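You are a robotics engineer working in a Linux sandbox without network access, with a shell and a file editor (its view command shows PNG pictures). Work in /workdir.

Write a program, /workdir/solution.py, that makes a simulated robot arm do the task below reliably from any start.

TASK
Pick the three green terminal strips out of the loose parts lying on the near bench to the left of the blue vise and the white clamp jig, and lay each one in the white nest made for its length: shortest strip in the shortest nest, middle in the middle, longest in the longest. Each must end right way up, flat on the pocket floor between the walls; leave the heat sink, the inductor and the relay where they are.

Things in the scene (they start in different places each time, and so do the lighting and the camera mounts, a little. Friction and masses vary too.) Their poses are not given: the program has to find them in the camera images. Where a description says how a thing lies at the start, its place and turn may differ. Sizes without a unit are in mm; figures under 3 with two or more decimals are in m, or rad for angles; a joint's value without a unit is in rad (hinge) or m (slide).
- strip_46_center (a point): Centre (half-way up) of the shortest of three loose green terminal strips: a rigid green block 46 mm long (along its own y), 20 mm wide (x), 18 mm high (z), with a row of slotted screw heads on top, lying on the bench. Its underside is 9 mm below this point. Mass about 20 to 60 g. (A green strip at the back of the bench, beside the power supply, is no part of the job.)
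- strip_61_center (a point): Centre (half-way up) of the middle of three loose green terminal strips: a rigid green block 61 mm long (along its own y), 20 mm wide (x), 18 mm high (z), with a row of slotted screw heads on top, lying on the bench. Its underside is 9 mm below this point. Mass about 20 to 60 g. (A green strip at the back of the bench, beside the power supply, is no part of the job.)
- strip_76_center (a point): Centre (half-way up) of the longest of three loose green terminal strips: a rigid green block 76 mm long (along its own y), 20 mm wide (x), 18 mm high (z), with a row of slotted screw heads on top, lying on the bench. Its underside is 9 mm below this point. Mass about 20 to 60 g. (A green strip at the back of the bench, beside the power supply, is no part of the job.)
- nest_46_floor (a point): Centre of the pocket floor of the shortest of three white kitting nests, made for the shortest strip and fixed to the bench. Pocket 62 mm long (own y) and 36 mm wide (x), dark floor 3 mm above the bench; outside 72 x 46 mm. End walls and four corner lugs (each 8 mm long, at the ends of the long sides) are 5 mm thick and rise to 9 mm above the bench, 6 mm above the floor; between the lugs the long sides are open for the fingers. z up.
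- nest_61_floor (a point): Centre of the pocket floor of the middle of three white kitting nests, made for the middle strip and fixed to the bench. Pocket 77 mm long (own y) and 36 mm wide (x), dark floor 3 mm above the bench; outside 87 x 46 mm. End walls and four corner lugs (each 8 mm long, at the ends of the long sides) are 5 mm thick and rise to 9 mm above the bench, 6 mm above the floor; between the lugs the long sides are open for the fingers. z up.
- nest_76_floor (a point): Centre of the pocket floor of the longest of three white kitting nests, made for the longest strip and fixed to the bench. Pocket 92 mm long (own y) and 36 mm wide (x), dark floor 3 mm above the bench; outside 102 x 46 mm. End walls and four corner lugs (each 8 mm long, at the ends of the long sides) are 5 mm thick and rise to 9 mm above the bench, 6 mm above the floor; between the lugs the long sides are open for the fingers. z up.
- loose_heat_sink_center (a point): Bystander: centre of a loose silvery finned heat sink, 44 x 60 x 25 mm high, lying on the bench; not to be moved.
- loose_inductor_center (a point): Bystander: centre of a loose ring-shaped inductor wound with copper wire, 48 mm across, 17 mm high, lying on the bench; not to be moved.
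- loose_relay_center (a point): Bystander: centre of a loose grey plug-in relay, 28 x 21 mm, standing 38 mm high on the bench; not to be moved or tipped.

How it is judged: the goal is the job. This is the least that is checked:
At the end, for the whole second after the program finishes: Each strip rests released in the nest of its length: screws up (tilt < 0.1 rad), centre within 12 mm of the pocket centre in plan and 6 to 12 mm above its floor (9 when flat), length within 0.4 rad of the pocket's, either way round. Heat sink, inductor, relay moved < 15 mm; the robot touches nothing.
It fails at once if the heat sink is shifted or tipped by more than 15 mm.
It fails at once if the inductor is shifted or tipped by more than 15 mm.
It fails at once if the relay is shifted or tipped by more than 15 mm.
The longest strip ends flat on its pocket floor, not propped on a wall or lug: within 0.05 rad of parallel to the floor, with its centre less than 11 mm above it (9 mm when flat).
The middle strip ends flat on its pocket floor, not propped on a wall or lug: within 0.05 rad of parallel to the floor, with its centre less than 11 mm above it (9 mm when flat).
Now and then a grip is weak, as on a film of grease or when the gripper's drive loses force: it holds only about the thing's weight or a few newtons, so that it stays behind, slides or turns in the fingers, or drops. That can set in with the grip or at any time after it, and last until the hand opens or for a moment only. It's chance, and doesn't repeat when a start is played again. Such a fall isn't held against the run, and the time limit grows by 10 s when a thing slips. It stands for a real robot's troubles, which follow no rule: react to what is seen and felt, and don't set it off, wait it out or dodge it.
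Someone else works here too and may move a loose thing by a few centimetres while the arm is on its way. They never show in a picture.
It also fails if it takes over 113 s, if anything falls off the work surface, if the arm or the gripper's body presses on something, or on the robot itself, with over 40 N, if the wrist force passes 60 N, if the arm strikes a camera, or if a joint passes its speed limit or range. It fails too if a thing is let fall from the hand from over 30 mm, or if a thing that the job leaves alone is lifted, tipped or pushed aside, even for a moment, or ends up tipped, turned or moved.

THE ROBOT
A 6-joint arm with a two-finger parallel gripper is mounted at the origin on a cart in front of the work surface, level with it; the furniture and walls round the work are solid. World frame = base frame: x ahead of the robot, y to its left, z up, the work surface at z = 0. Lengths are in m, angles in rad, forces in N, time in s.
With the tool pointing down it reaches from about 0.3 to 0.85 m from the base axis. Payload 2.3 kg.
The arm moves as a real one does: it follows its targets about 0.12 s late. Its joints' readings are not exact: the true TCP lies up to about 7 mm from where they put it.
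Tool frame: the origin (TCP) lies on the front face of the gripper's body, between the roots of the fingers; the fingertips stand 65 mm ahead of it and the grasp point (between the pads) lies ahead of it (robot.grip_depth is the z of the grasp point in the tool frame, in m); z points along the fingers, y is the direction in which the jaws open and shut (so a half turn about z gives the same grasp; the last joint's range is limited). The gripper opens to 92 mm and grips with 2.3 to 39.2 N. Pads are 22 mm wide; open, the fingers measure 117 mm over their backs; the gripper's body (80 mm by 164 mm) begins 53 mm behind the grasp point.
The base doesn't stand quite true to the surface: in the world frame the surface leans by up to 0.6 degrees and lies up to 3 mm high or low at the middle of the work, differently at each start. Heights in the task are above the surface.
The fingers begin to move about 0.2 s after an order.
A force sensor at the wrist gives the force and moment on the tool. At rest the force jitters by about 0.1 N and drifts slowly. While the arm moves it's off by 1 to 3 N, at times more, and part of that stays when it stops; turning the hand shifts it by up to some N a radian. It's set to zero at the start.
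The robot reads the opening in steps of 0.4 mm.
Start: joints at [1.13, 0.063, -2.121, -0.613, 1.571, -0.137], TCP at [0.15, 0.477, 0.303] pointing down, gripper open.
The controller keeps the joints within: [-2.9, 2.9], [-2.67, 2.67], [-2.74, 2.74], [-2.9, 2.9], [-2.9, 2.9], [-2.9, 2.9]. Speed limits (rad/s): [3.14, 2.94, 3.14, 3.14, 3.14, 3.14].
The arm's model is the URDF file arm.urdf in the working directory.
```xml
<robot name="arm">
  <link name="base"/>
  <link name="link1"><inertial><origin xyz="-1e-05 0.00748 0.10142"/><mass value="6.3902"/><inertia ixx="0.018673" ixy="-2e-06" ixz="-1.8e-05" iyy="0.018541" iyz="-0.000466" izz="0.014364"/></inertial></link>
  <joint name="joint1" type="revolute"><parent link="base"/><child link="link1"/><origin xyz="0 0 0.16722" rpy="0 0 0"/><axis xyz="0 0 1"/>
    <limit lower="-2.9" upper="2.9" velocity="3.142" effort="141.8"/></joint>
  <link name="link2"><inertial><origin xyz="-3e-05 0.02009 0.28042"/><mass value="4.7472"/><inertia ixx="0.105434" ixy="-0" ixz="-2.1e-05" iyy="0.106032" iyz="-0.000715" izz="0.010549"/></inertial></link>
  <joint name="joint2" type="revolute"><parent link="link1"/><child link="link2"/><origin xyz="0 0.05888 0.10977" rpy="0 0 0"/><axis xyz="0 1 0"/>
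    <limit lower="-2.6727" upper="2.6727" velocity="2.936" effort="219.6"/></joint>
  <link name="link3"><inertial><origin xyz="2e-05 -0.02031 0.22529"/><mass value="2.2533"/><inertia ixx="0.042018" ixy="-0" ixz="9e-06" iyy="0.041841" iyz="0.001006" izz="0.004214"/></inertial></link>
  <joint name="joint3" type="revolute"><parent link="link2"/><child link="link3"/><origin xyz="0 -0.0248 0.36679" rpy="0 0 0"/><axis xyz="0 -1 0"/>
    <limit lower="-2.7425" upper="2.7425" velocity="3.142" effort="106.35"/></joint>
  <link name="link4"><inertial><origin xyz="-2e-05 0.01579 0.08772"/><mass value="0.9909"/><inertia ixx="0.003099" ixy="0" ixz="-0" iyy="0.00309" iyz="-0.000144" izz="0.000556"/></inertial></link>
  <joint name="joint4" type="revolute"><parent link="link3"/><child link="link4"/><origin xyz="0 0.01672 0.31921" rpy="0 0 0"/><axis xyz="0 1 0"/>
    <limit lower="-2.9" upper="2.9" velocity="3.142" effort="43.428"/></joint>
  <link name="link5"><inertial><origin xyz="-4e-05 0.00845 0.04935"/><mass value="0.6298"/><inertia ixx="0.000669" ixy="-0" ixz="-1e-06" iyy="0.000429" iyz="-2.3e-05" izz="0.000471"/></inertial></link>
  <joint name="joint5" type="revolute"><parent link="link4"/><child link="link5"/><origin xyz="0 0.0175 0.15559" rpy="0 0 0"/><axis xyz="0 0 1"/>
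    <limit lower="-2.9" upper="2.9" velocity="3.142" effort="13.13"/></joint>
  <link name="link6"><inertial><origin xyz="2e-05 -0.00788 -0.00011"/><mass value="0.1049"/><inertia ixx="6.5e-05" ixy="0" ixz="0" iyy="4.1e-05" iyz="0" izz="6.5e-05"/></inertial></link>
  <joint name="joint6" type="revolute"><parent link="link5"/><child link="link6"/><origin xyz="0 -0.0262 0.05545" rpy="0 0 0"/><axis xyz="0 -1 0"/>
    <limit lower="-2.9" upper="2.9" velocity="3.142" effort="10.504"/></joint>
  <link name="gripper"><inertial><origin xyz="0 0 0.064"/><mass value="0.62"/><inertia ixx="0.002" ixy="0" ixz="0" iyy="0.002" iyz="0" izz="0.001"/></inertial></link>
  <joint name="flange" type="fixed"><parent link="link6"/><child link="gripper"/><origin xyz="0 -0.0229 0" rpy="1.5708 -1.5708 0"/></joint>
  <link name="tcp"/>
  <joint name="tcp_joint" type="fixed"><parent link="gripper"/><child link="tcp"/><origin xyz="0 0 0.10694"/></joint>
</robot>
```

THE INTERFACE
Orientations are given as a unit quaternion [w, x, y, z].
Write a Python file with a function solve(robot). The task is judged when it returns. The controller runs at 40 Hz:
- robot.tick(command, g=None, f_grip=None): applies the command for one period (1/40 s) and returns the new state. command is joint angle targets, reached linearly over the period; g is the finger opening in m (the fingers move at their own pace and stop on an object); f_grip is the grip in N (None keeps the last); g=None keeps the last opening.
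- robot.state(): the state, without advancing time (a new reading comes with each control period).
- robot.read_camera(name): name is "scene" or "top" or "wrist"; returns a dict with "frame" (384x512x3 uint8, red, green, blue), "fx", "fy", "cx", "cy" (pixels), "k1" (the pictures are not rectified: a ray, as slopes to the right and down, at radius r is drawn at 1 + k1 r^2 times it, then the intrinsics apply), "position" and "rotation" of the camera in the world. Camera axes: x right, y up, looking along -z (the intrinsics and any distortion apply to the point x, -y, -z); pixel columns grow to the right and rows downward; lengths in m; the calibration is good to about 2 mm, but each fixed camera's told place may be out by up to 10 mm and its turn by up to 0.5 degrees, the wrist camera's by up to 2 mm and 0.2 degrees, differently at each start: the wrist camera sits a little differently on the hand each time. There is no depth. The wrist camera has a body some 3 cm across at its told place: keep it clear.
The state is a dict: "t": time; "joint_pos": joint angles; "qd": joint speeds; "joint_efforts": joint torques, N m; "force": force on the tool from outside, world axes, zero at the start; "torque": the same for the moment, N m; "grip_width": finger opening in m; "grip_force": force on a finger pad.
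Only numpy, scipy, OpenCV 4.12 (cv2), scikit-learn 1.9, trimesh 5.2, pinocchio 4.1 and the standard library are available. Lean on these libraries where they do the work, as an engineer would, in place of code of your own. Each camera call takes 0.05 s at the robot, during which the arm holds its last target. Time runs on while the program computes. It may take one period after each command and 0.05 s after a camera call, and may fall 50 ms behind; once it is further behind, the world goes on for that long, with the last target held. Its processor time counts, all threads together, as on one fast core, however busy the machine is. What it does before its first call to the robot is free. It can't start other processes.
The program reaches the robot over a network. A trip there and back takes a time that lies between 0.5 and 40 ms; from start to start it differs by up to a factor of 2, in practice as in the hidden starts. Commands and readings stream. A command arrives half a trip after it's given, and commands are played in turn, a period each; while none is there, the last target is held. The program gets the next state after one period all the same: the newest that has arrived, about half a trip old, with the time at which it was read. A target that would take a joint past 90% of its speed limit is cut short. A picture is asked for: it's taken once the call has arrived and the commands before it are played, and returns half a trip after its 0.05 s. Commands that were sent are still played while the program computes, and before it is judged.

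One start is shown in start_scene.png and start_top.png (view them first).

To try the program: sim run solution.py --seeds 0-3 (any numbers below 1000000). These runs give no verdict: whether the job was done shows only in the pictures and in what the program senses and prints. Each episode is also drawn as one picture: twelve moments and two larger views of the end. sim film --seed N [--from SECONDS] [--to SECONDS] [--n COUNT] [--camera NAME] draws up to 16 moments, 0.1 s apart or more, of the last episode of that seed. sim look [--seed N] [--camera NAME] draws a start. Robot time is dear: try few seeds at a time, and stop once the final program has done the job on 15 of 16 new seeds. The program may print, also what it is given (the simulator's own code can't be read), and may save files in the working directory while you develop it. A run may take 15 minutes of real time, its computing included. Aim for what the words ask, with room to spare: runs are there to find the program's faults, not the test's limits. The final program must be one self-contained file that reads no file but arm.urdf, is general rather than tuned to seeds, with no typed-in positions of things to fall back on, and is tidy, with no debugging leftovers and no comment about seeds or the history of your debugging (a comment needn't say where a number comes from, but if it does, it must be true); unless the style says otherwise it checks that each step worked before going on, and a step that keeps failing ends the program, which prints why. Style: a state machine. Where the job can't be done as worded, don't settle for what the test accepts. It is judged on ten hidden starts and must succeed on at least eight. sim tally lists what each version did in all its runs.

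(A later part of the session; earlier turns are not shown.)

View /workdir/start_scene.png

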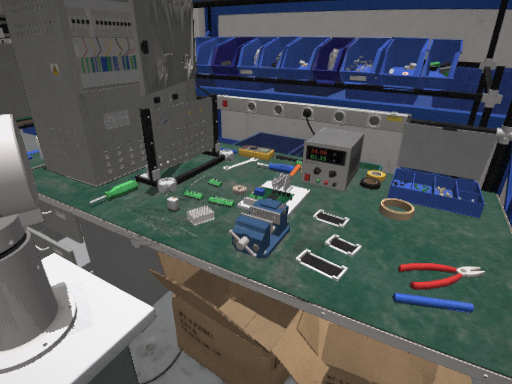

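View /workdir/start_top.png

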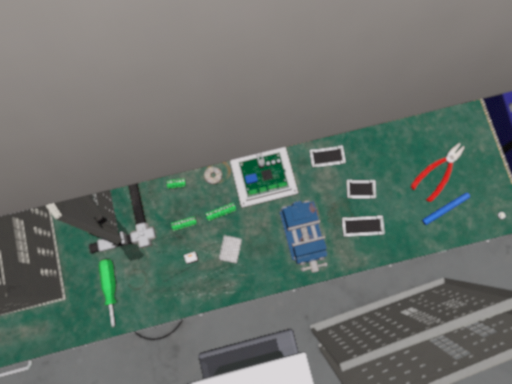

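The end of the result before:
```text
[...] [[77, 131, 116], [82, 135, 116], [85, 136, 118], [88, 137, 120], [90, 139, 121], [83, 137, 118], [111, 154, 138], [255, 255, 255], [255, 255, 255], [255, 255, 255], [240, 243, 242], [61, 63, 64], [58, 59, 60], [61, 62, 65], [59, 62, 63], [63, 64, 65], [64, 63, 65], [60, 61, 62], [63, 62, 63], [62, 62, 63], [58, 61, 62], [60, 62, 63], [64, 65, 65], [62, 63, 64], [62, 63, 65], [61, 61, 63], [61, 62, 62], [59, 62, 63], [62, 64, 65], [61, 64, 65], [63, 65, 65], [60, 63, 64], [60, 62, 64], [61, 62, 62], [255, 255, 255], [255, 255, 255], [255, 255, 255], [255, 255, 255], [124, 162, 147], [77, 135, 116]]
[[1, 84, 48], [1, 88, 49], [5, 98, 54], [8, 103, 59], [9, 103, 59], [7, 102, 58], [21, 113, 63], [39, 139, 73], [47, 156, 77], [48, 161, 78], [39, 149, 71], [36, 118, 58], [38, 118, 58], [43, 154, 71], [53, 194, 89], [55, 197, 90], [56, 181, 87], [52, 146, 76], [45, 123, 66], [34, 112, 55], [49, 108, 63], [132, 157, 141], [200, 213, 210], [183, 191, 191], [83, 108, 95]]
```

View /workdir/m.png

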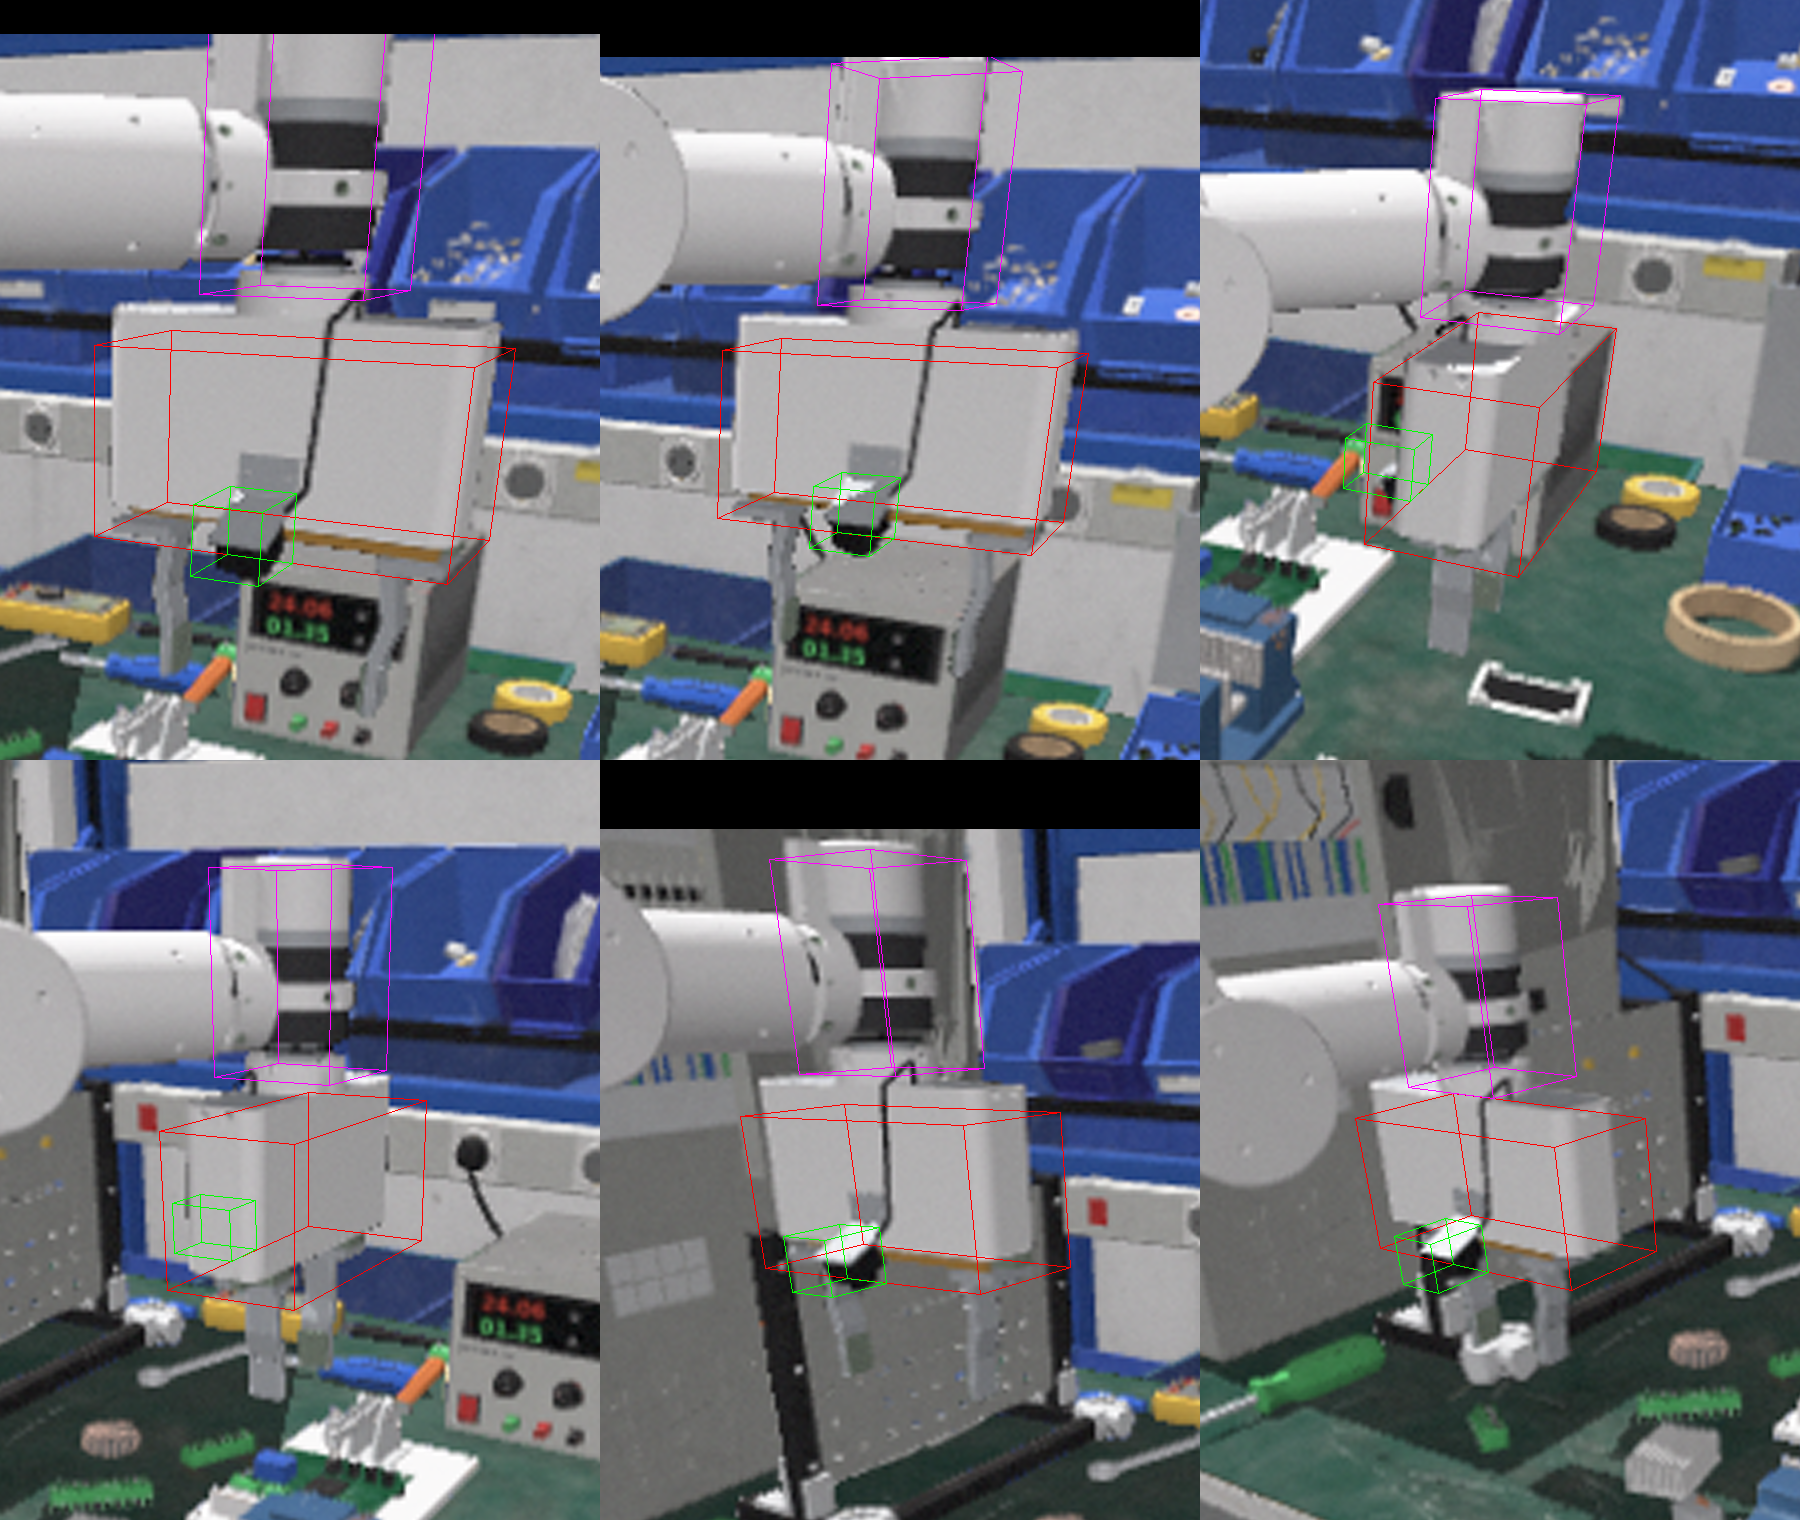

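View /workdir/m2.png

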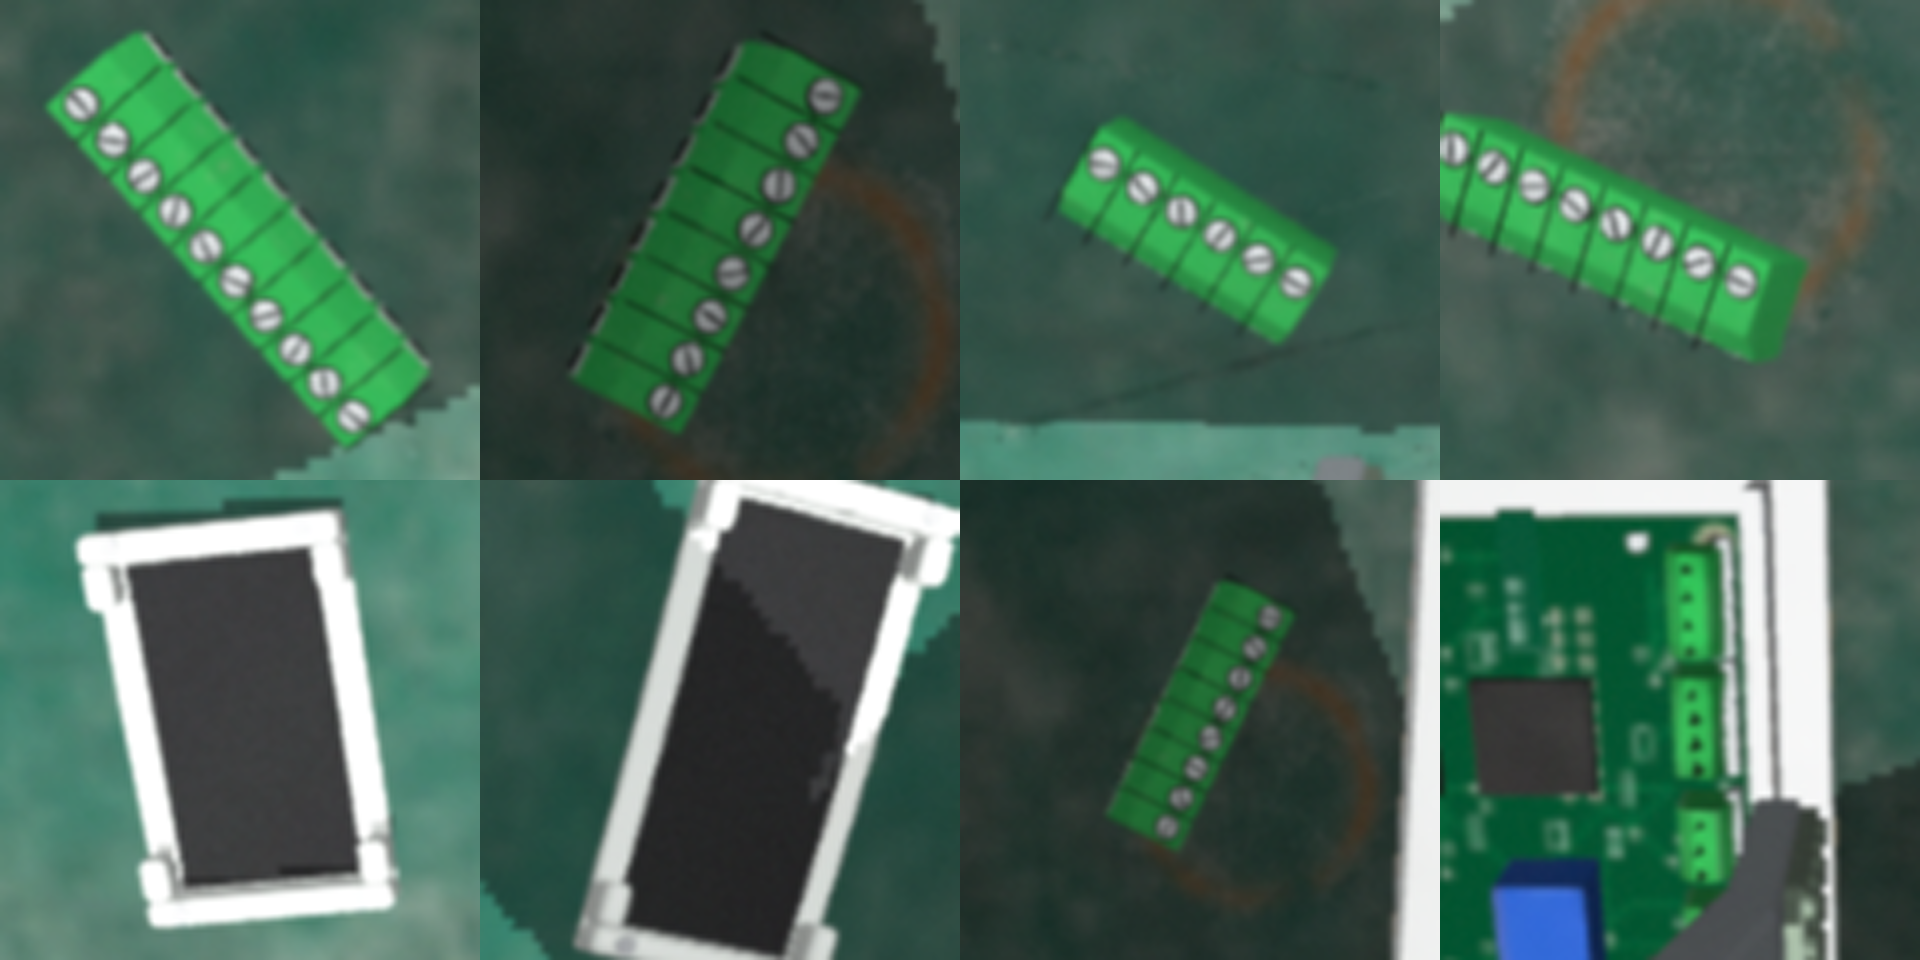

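```bash
cd /workdir; for s in $(seq 10 39); do sim look --seed $s --camera top; done | awk '{print $2}' > looks.txt
cat > an3.py <<'E'
exec(open('an.py').read().split("out=[]")[0])
ref=o['top']['frame'][...,::-1].copy();U=proj(o['top'],P).astype('f4')
S=cv2.SIFT_create(contrastThreshold=.01);k0,d0=S.detectAndCompute(ref,None);ims=[]
for p in open('looks.txt').read().split()+[f'pics/look_{i}.png' for i in range(1,7)]:
    im=cv2.imread(p);k,dd=S.detectAndCompute(im,None)
    mm=[a for a,b in cv2.BFMatcher().knnMatch(d0,dd,2) if a.distance<.75*b.distance]
    H,_=cv2.findHomography(np.array([k0[a.queryIdx].pt for a in mm]),np.array([k[a.trainIdx].pt for a in mm]),cv2.RANSAC,1.5)
    ims.append(cv2.remap(im,cv2.perspectiveTransform(U,H),None,1))
ims=np.array(ims);med=np.median(ims,0).astype('u1')
for im in ims:
    b,g,r=im.astype('f4').transpose(2,0,1);mk=((b<.62*g)&(r<.6*g)&(g>50)&(Y<.22)).astype('u1')
    cv2.drawContours(med,[cv2.convexHull(c) for c in cv2.findContours(mk,0,1)[0] if cv2.contourArea(c)>300],-1,(0,255,255),1)
    mk=((r>140)&(b>140)&(Y<-.275)&(Y>-.5)&(X>.31)&(X<.7)).astype('u1')
    cv2.drawContours(med,[c for c in cv2.findContours(mk,0,1)[0] if 2500<cv2.contourArea(c)<6000],-1,(255,0,255),1)
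for i in range(0,900,100): cv2.line(med,(0,i),(1200,i),(0,0,0),1);cv2.putText(med,'%.1f'%xs[i],(0,i+14),0,.5,(0,255,255))
for i in range(0,1200,100): cv2.line(med,(i,0),(i,900),(0,0,0),1);cv2.putText(med,'%.1f'%ys[i],(i,890),0,.5,(0,255,255))
cv2.imwrite('m.png',med)
E
python an3.py >/dev/null
cat > an4.py <<'E'
exec(open('an.py').read().split("xs=np")[0])
from scipy.optimize import least_squares
o=pickle.load(open('d/p2.pkl','rb'))
A=np.linspace(0,2*np.pi,48,endpoint=False);D=np.c_[np.cos(A),np.sin(A)]
def blobs(c):
    r,g,b=cv2.resize(c['frame'],None,fx=2,fy=2).astype('f4').transpose(2,0,1)
    mk=((b<.63*g)&(r<.55*g)&(r>.14*g)&(g>35)).astype('u1');mk=cv2.morphologyEx(mk,cv2.MORPH_CLOSE,np.ones((5,5)));mk=cv2.morphologyEx(mk,cv2.MORPH_OPEN,np.ones((3,3)))
    return [(cv2.convexHull(k)[:,0]-.5)/2 for k in cv2.findContours(mk,0,1)[0] if cv2.contourArea(k)>1200]
init=[(.546,-.01,.076,-.9,[0,1,6]),(.645,-.04,.061,-.4,[1,7]),(.41,.135,.046,1.0,[0])]
def model(L,p):
    w,h,a,b,dl=p;pr=[(-w,0),(w,0),(w,a),(b,h),(-w,h)];return np.array([(l,y,z) for l in(-L/2-dl,L/2+dl) for y,z in pr])
obs=[]
for x,y,L,a,vs in init:
    ob=[]
    for v in vs:
        c=o[v]['wrist'];u=proj(c,np.array([x,y,.01]));h=min(blobs(c),key=lambda h:np.linalg.norm(h.mean(0)-u));ob.append((c,(h@D.T).max(0)))
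    obs.append(ob)
import itertools
for fl in itertools.product((0,np.pi),repeat=3):
    def res(p):
        r=[]
        for i,ob in enumerate(obs):
            x,y,a=p[6+3*i:9+3*i];V=model(init[i][2],p[:5])@Ro.from_euler('z',a).as_matrix().T+[x,y,p[5]]
            for c,s in ob:r.append((proj(c,V)@D.T).max(0)-s)
        r.append([(p[1]-.018)*3e3]);return np.concatenate(r)
    s=least_squares(res,np.r_[.01,.018,.011,.003,0,0,np.ravel([(i[0],i[1],i[3]+f) for i,f in zip(init,fl)])],x_scale='jac');print(np.round(fl),round(s.fun.std(),3),s.x)
E
python an4.py | tail -16
```

View /workdir/m.png

```text
[0 0 0] 2.321 [ 0.0077  0.0174  0.0213  0.0083  0.0003 -0.0028  0.5437 -0.0097 -0.8828
  0.6568 -0.0455 -0.4408  0.4217  0.1027  0.9726]
[0. 0. 3.] 2.281 [ 0.0043  0.018   0.0268  0.0134  0.0005 -0.0057  0.5409 -0.0121 -0.8797
  0.6549 -0.0491 -0.452   0.4183  0.1044  4.1409]
[0. 3. 0.] 2.212 [ 0.006   0.0179  0.0244  0.0103  0.0004 -0.0046  0.5427 -0.0106 -0.879
  0.6578 -0.0437  2.7033  0.4226  0.1024  0.9757]
[0. 3. 3.] 2.011 [ 0.0071  0.0174  0.0356  0.0078 -0.     -0.0109  0.5429 -0.0102 -0.8848
  0.6571 -0.0442  2.7254  0.4192  0.1053  4.1064]
[3. 0. 0.] 1.924 [ 0.0082  0.0185 -0.0019  0.0014  0.0002  0.0017  0.5432 -0.0101  2.2595
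  0.6572 -0.0444 -0.4287  0.4198  0.1038  0.9777]
[3. 0. 3.] 1.906 [ 0.0079  0.0185 -0.     -0.001   0.0002  0.0025  0.543  -0.0102  2.2616
  0.6573 -0.0441 -0.4314  0.4227  0.1015  4.1216]
[3. 3. 0.] 2.191 [ 0.0087  0.018  -0.      0.0051  0.0001  0.0013  0.5433 -0.01    2.2567
  0.6562 -0.0461  2.7007  0.4206  0.1031  0.9716]
[3. 3. 3.] 2.239 [ 0.0085  0.0176  0.      0.0052  0.0001  0.0015  0.5434 -0.01    2.2573
  0.6563 -0.046   2.7007  0.4221  0.1021  4.1222]
```

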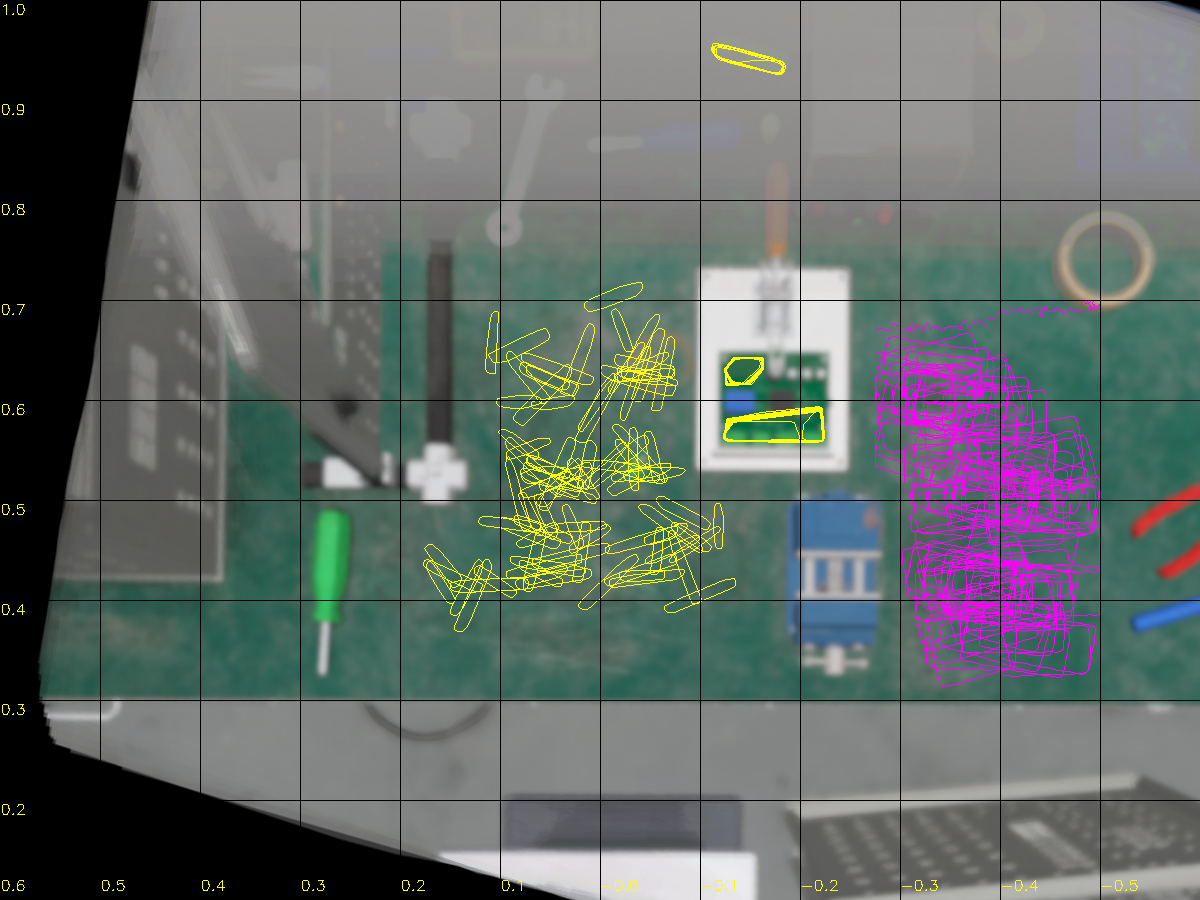

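```bash
cd /workdir; cat > an5.py <<'E'
exec(open('an4.py').read().split("init=")[0])
out=[]
for v,x,y,a in((0,.543,-.01,-.88),(1,.543,-.01,-.88),(6,.543,-.01,-.88),(7,.543,-.01,-.88),(8,.543,-.01,-.88),(1,.657,-.044,-.43),(7,.657,-.044,-.43),(6,.657,-.044,-.43),(0,.42,.103,.977)):
    c=o[v]['wrist'];L,W=np.meshgrid(np.arange(-50,50,1/6),np.arange(30,-30,-1/6));Rz=Ro.from_euler('z',a).as_matrix()
    P=np.stack([L,W,0*L+18],-1)/1e3@Rz.T+[x,y,0];im=cv2.remap(c['frame'][...,::-1].copy(),proj(c,P).astype('f4'),None,2)
    b,g,r=im.astype('f4').transpose(2,0,1);mk=((b<.63*g)&(r<.55*g)&(r>.14*g)&(g>35)).astype('u1')
    cv2.drawContours(im,cv2.findContours(mk,0,1)[0],-1,(0,0,255))
    for w in(120,180,240): cv2.line(im,(0,w),(600,w),(0,255,255))
    cv2.putText(im,str(np.round((c['position']-[x,y,0])@Rz*1e3)),(5,20),0,.6,(255,255,255));out.append(im)
cv2.imwrite('m.png',np.vstack([np.hstack(out[i:i+3]) for i in(0,3,6)]))
E
python an5.py >/dev/null
```

View /workdir/m.png

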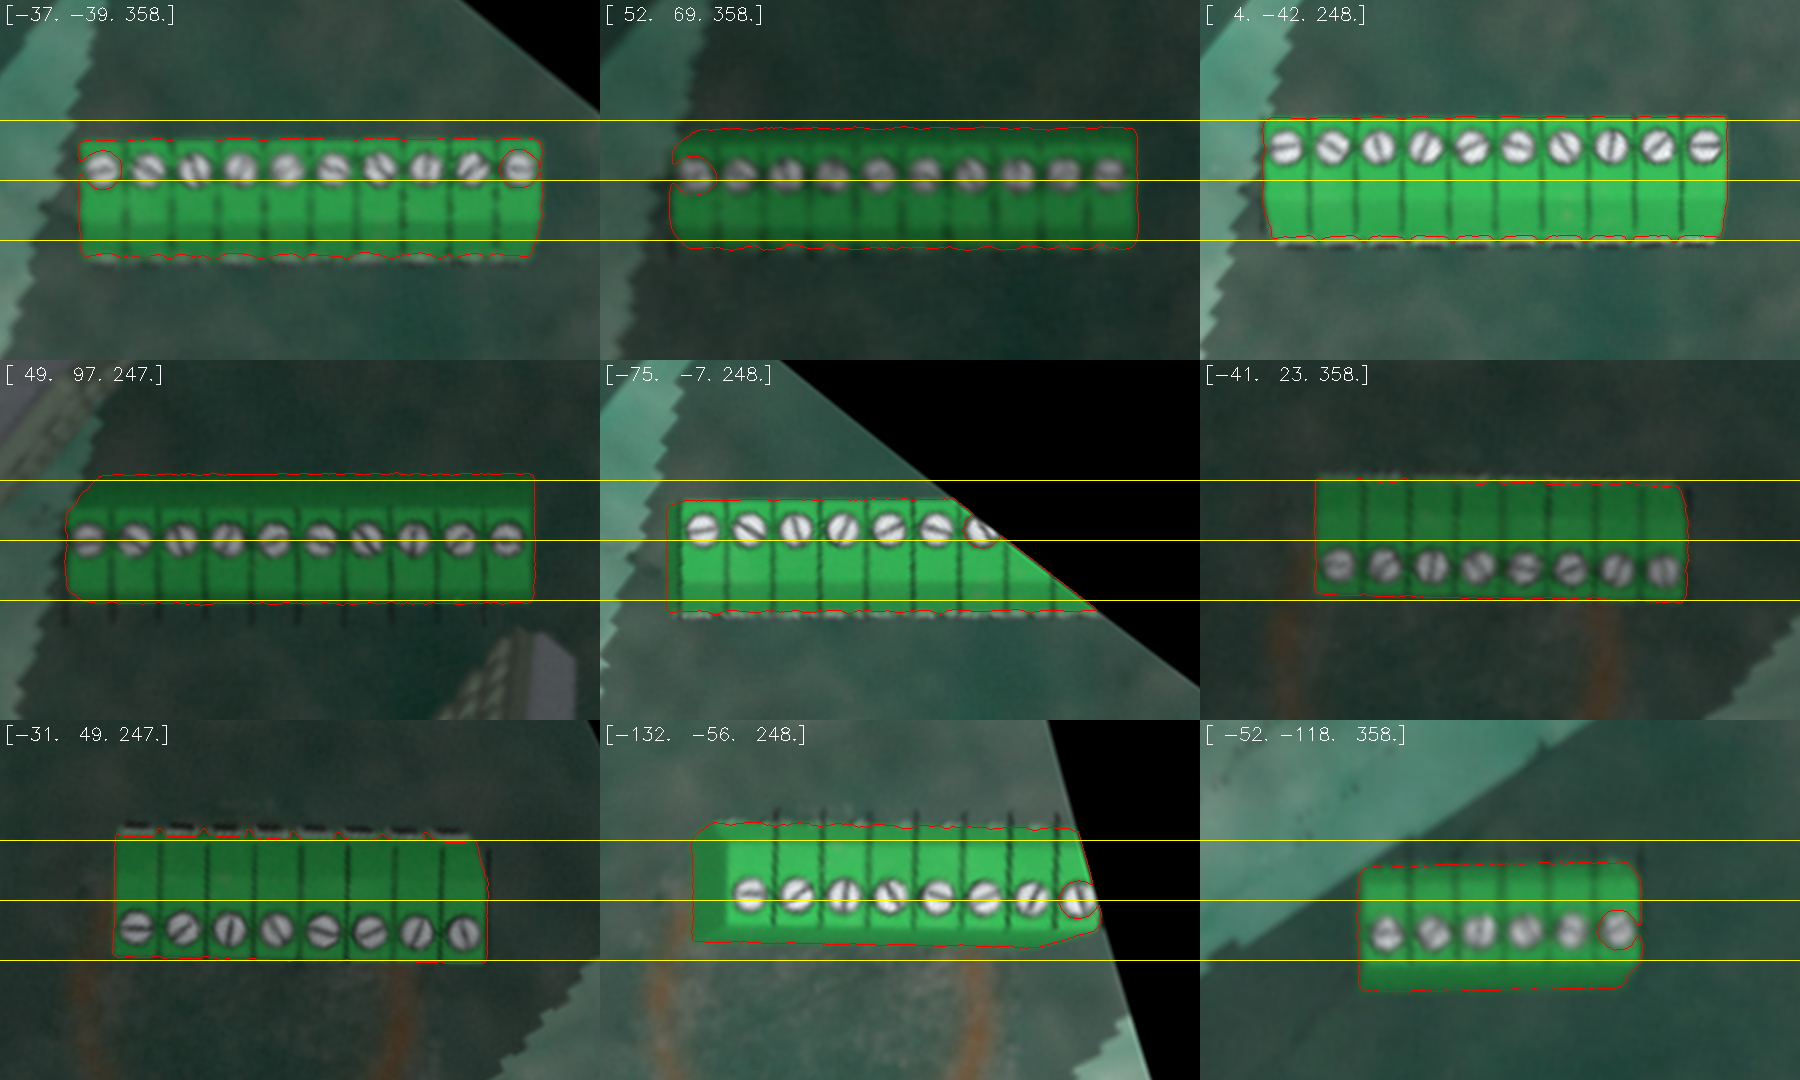

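```bash
cd /workdir; cat > an6.py <<'E'
exec(open('an4.py').read().split("init=")[0])
obs=[]
for v,x,y,a,L in((0,.543,-.01,2.26,.0762),(1,.543,-.01,2.26,.0762),(6,.543,-.01,2.26,.0762),(7,.543,-.01,2.26,.0762),(1,.657,-.044,-.43,.061),(7,.657,-.044,-.43,.061),(0,.42,.103,.977,.0457),(8,.425,.085,.977,.0457)):
    c=o[v]['wrist'];u=proj(c,np.array([x,y,.01]));h=min(blobs(c),key=lambda h:np.linalg.norm(h.mean(0)-u));obs.append((c,(h@D.T).max(0),L,(x,y,a)))
def res(p):
    w,a,b,a2,b2,dl,z=p[:7];pr=[(-w,0),(w,0),(w,a),(b,.018),(b2,.018),(-w,a2)];r=[]
    for i,(c,s,L,_) in enumerate(obs):
        x,y,an=p[7+3*i:10+3*i];V=np.array([(l,y,z) for l in(-L/2-dl,L/2+dl) for y,z in pr])@Ro.from_euler('z',an).as_matrix().T+[x,y,z];r.append((proj(c,V)@D.T).max(0)-s)
    return np.concatenate(r)
s=least_squares(res,np.r_[.01,.011,.005,.012,-.008,0,0,np.ravel([k[3] for k in obs])],x_scale='jac');print(s.fun.reshape(8,-1).std(1),s.x[:7],s.x[7:].reshape(-1,3))
E
python an6.py | tail -9
```

```text
 [ 0.0002 -0.2603  0.9655]]
[0.3083 1.7197 0.397  0.5906 0.3064 0.4338 0.2891 0.4412] [ 0.0069  0.0142 -0.0079  0.0199 -0.0092 -0.0012  0.0108] [[ 0.5399 -0.0133  2.2589]
 [ 0.5482 -0.0086  2.2553]
 [ 0.5413 -0.0108  2.264 ]
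 [ 0.5448 -0.0112  2.2554]
 [ 0.6568 -0.0423 -0.4396]
 [ 0.6569 -0.0412 -0.4335]
 [ 0.4232  0.0996  0.9786]
 [ 0.44    0.0918  0.99  ]]
```

```bash
cd /workdir; sed -i 's/+\[x,y,z\];r/+[x,y,0.001];r/' an6.py; cat >> an6.py <<'E'
c,s,_,_=obs[1];print([h for h in blobs(c) if np.allclose((h@D.T).max(0),s)][0].tolist())
obs.pop(1)
s=least_squares(res,np.r_[.01,.011,.005,.012,-.008,0,0,np.ravel([k[3] for k in obs])],x_scale=np.r_[[.001]*7,[.001,.001,.03]*7]);print(s.fun.reshape(7,-1).std(1),s.x[:7])
print(c['frame'][160:175,258:262].tolist())
im=c['frame'];r,g,b=cv2.resize(c['frame'],None,fx=2,fy=2).astype('f4').transpose(2,0,1)
mk=((b<.63*g)&(r<.55*g)&(r>.14*g)&(g>35)).astype('u1');cv2.imwrite('m.png',mk*255)
E
python an6.py | tail -4
```

View /workdir/m.png

```text
 [ 0.4372  0.0942  0.9862]]
[[282.75, 159.75], [284.25, 161.25], [285.75, 163.25], [285.75, 164.25], [280.25, 169.25], [262.75, 183.25], [239.75, 201.25], [233.75, 205.75], [228.25, 208.75], [227.25, 208.75], [226.75, 208.25], [226.75, 204.75], [227.75, 202.75], [231.25, 199.75], [237.25, 194.75], [261.75, 174.75], [277.25, 162.25], [279.25, 160.75], [280.75, 159.75]]
[0.2835 0.3318 0.2503 0.2779 0.4239 0.2586 0.3269] [ 0.0084  0.012   0.0038  0.0069 -0.0091  0.0001  4.3989]
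[[[37, 51, 44], [32, 49, 42], [34, 50, 44], [32, 47, 41]], [[35, 52, 43], [34, 49, 42], [33, 47, 42], [34, 48, 43]], [[35, 51, 43], [33, 49, 43], [33, 50, 43], [30, 48, 42]], [[33, 50, 44], [29, 47, 41], [28, 47, 40], [29, 47, 40]], [[28, 47, 40], [28, 48, 42], [27, 47, 40], [28, 47, 40]], [[27, 47, 40], [27, 47, 39], [26, 46, 39], [24, 45, 38]], [[27, 46, 41], [25, 46, 38], [25, 45, 38], [26, 46, 39]], [[29, 47, 41], [28, 47, 40], [27, 46, 39], [27, 47, 42]], [[26, 47, 41], [27, 48, 41], [28, 49, 42], [30, 49, 42]], [[29, 49, 42], [30, 49, 42], [26, 46, 39], [28, 47, 42]], [[30, 50, 42], [29, 47, 43], [28, 47, 41], [29, 48, 40]], [[31, 49, 43], [28, 47, 40], [30, 48, 41], [28, 47, 41]], [[30, 49, 43], [30, 48, 42], [32, 51, 45], [30, 51, 42]], [[30, 49, 42], [30, 48, 41], [30, 47, 43], [29, 49, 42]], [[31, 49, 43], [31, 49, 43], [29, 49, 43], [28, 49, 41]]]
```

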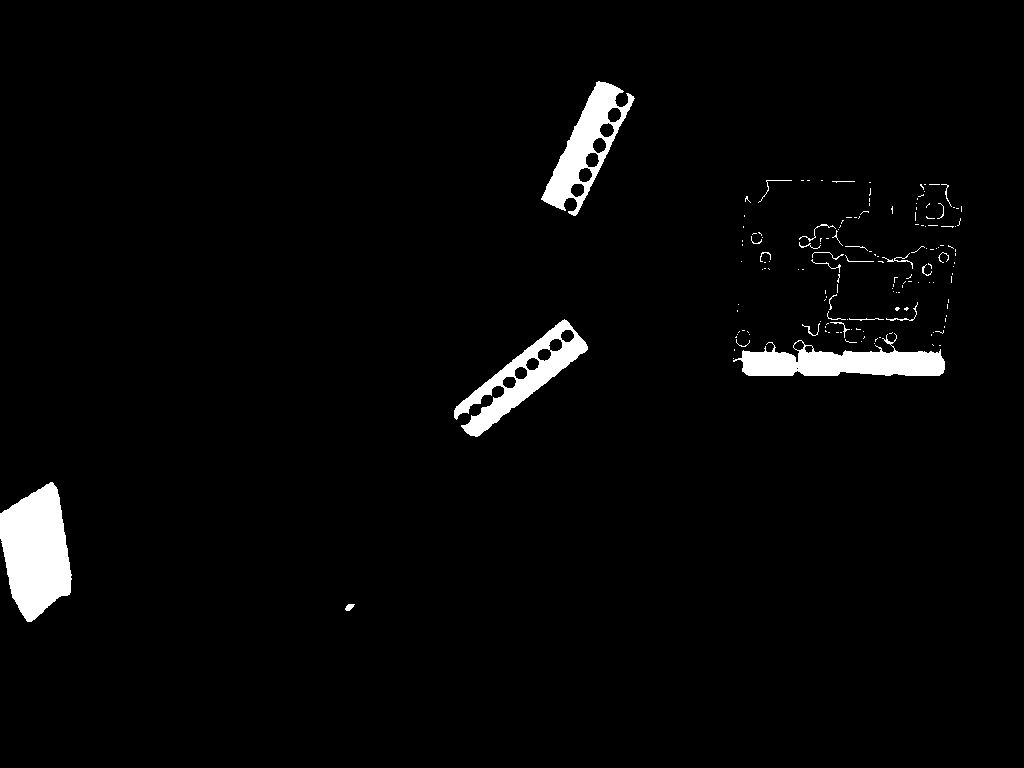

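```bash
cd /workdir; cat > an7.py <<'E'
exec(open('an4.py').read().split("init=")[0])
import itertools
B=[((.350,-.270,0),(.150,.085,.082),0),((.522,-.245,0),(.205,.15,.018),0),((.535,-.23,0),(.105,.12,.05),0),((.60,-.19,0),(.22,.04,.08),0),((.49,.128,0),(.06,.06,.04),0),((.505,.2,0),(.38,.03,.26),0),((.452,.138,.3),(.42,.025,.37),.385),((.42,.38,0),(.5,.3,.66),0)]
out=[]
for v,n in((0,'wrist'),(1,'wrist'),(2,'wrist'),(3,'wrist'),(5,'wrist'),(6,'wrist'),(7,'wrist'),(4,'scene'),(4,'top')):
    c=o[v][n];im=cv2.resize(c['frame'][...,::-1],None,fx=1.3,fy=1.3)
    if n=='wrist':
        b,g,r=cv2.blur(im,(3,3)).astype('f4').transpose(2,0,1);mk=((r>.96*g)&(b>.97*g)|(r>1.1*g)&(b>.78*g)|(b>1.15*g)).astype('u1');mk=cv2.morphologyEx(cv2.morphologyEx(mk,3,np.ones((3,3))),2,np.ones((5,5)))
        cv2.drawContours(im,cv2.findContours(mk,0,1)[0],-1,(0,0,255))
    for p,s,a in B[:(5 if n=='wrist' else 9)]:
        C=np.array(list(itertools.product(*zip((0,0,0),s))))@Ro.from_euler('z',a).as_matrix().T+p;u=(proj(c,C)*1.3).astype(int)
        q=(C-c['position'])@R(c);ok=np.linalg.norm(q[:,:2],axis=1)<1.6*q[:,2]
        for i in range(8):
            for b in(1,2,4):
                if i&b==0 and ok[i] and ok[i|b]: cv2.line(im,tuple(u[i]),tuple(u[i|b]),(0,255,255),1)
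    out.append(im)
cv2.imwrite('m.png',np.vstack([np.hstack(out[i:i+3]) for i in(0,3,6)]))
E
python an7.py >/dev/null
```

View /workdir/m.png

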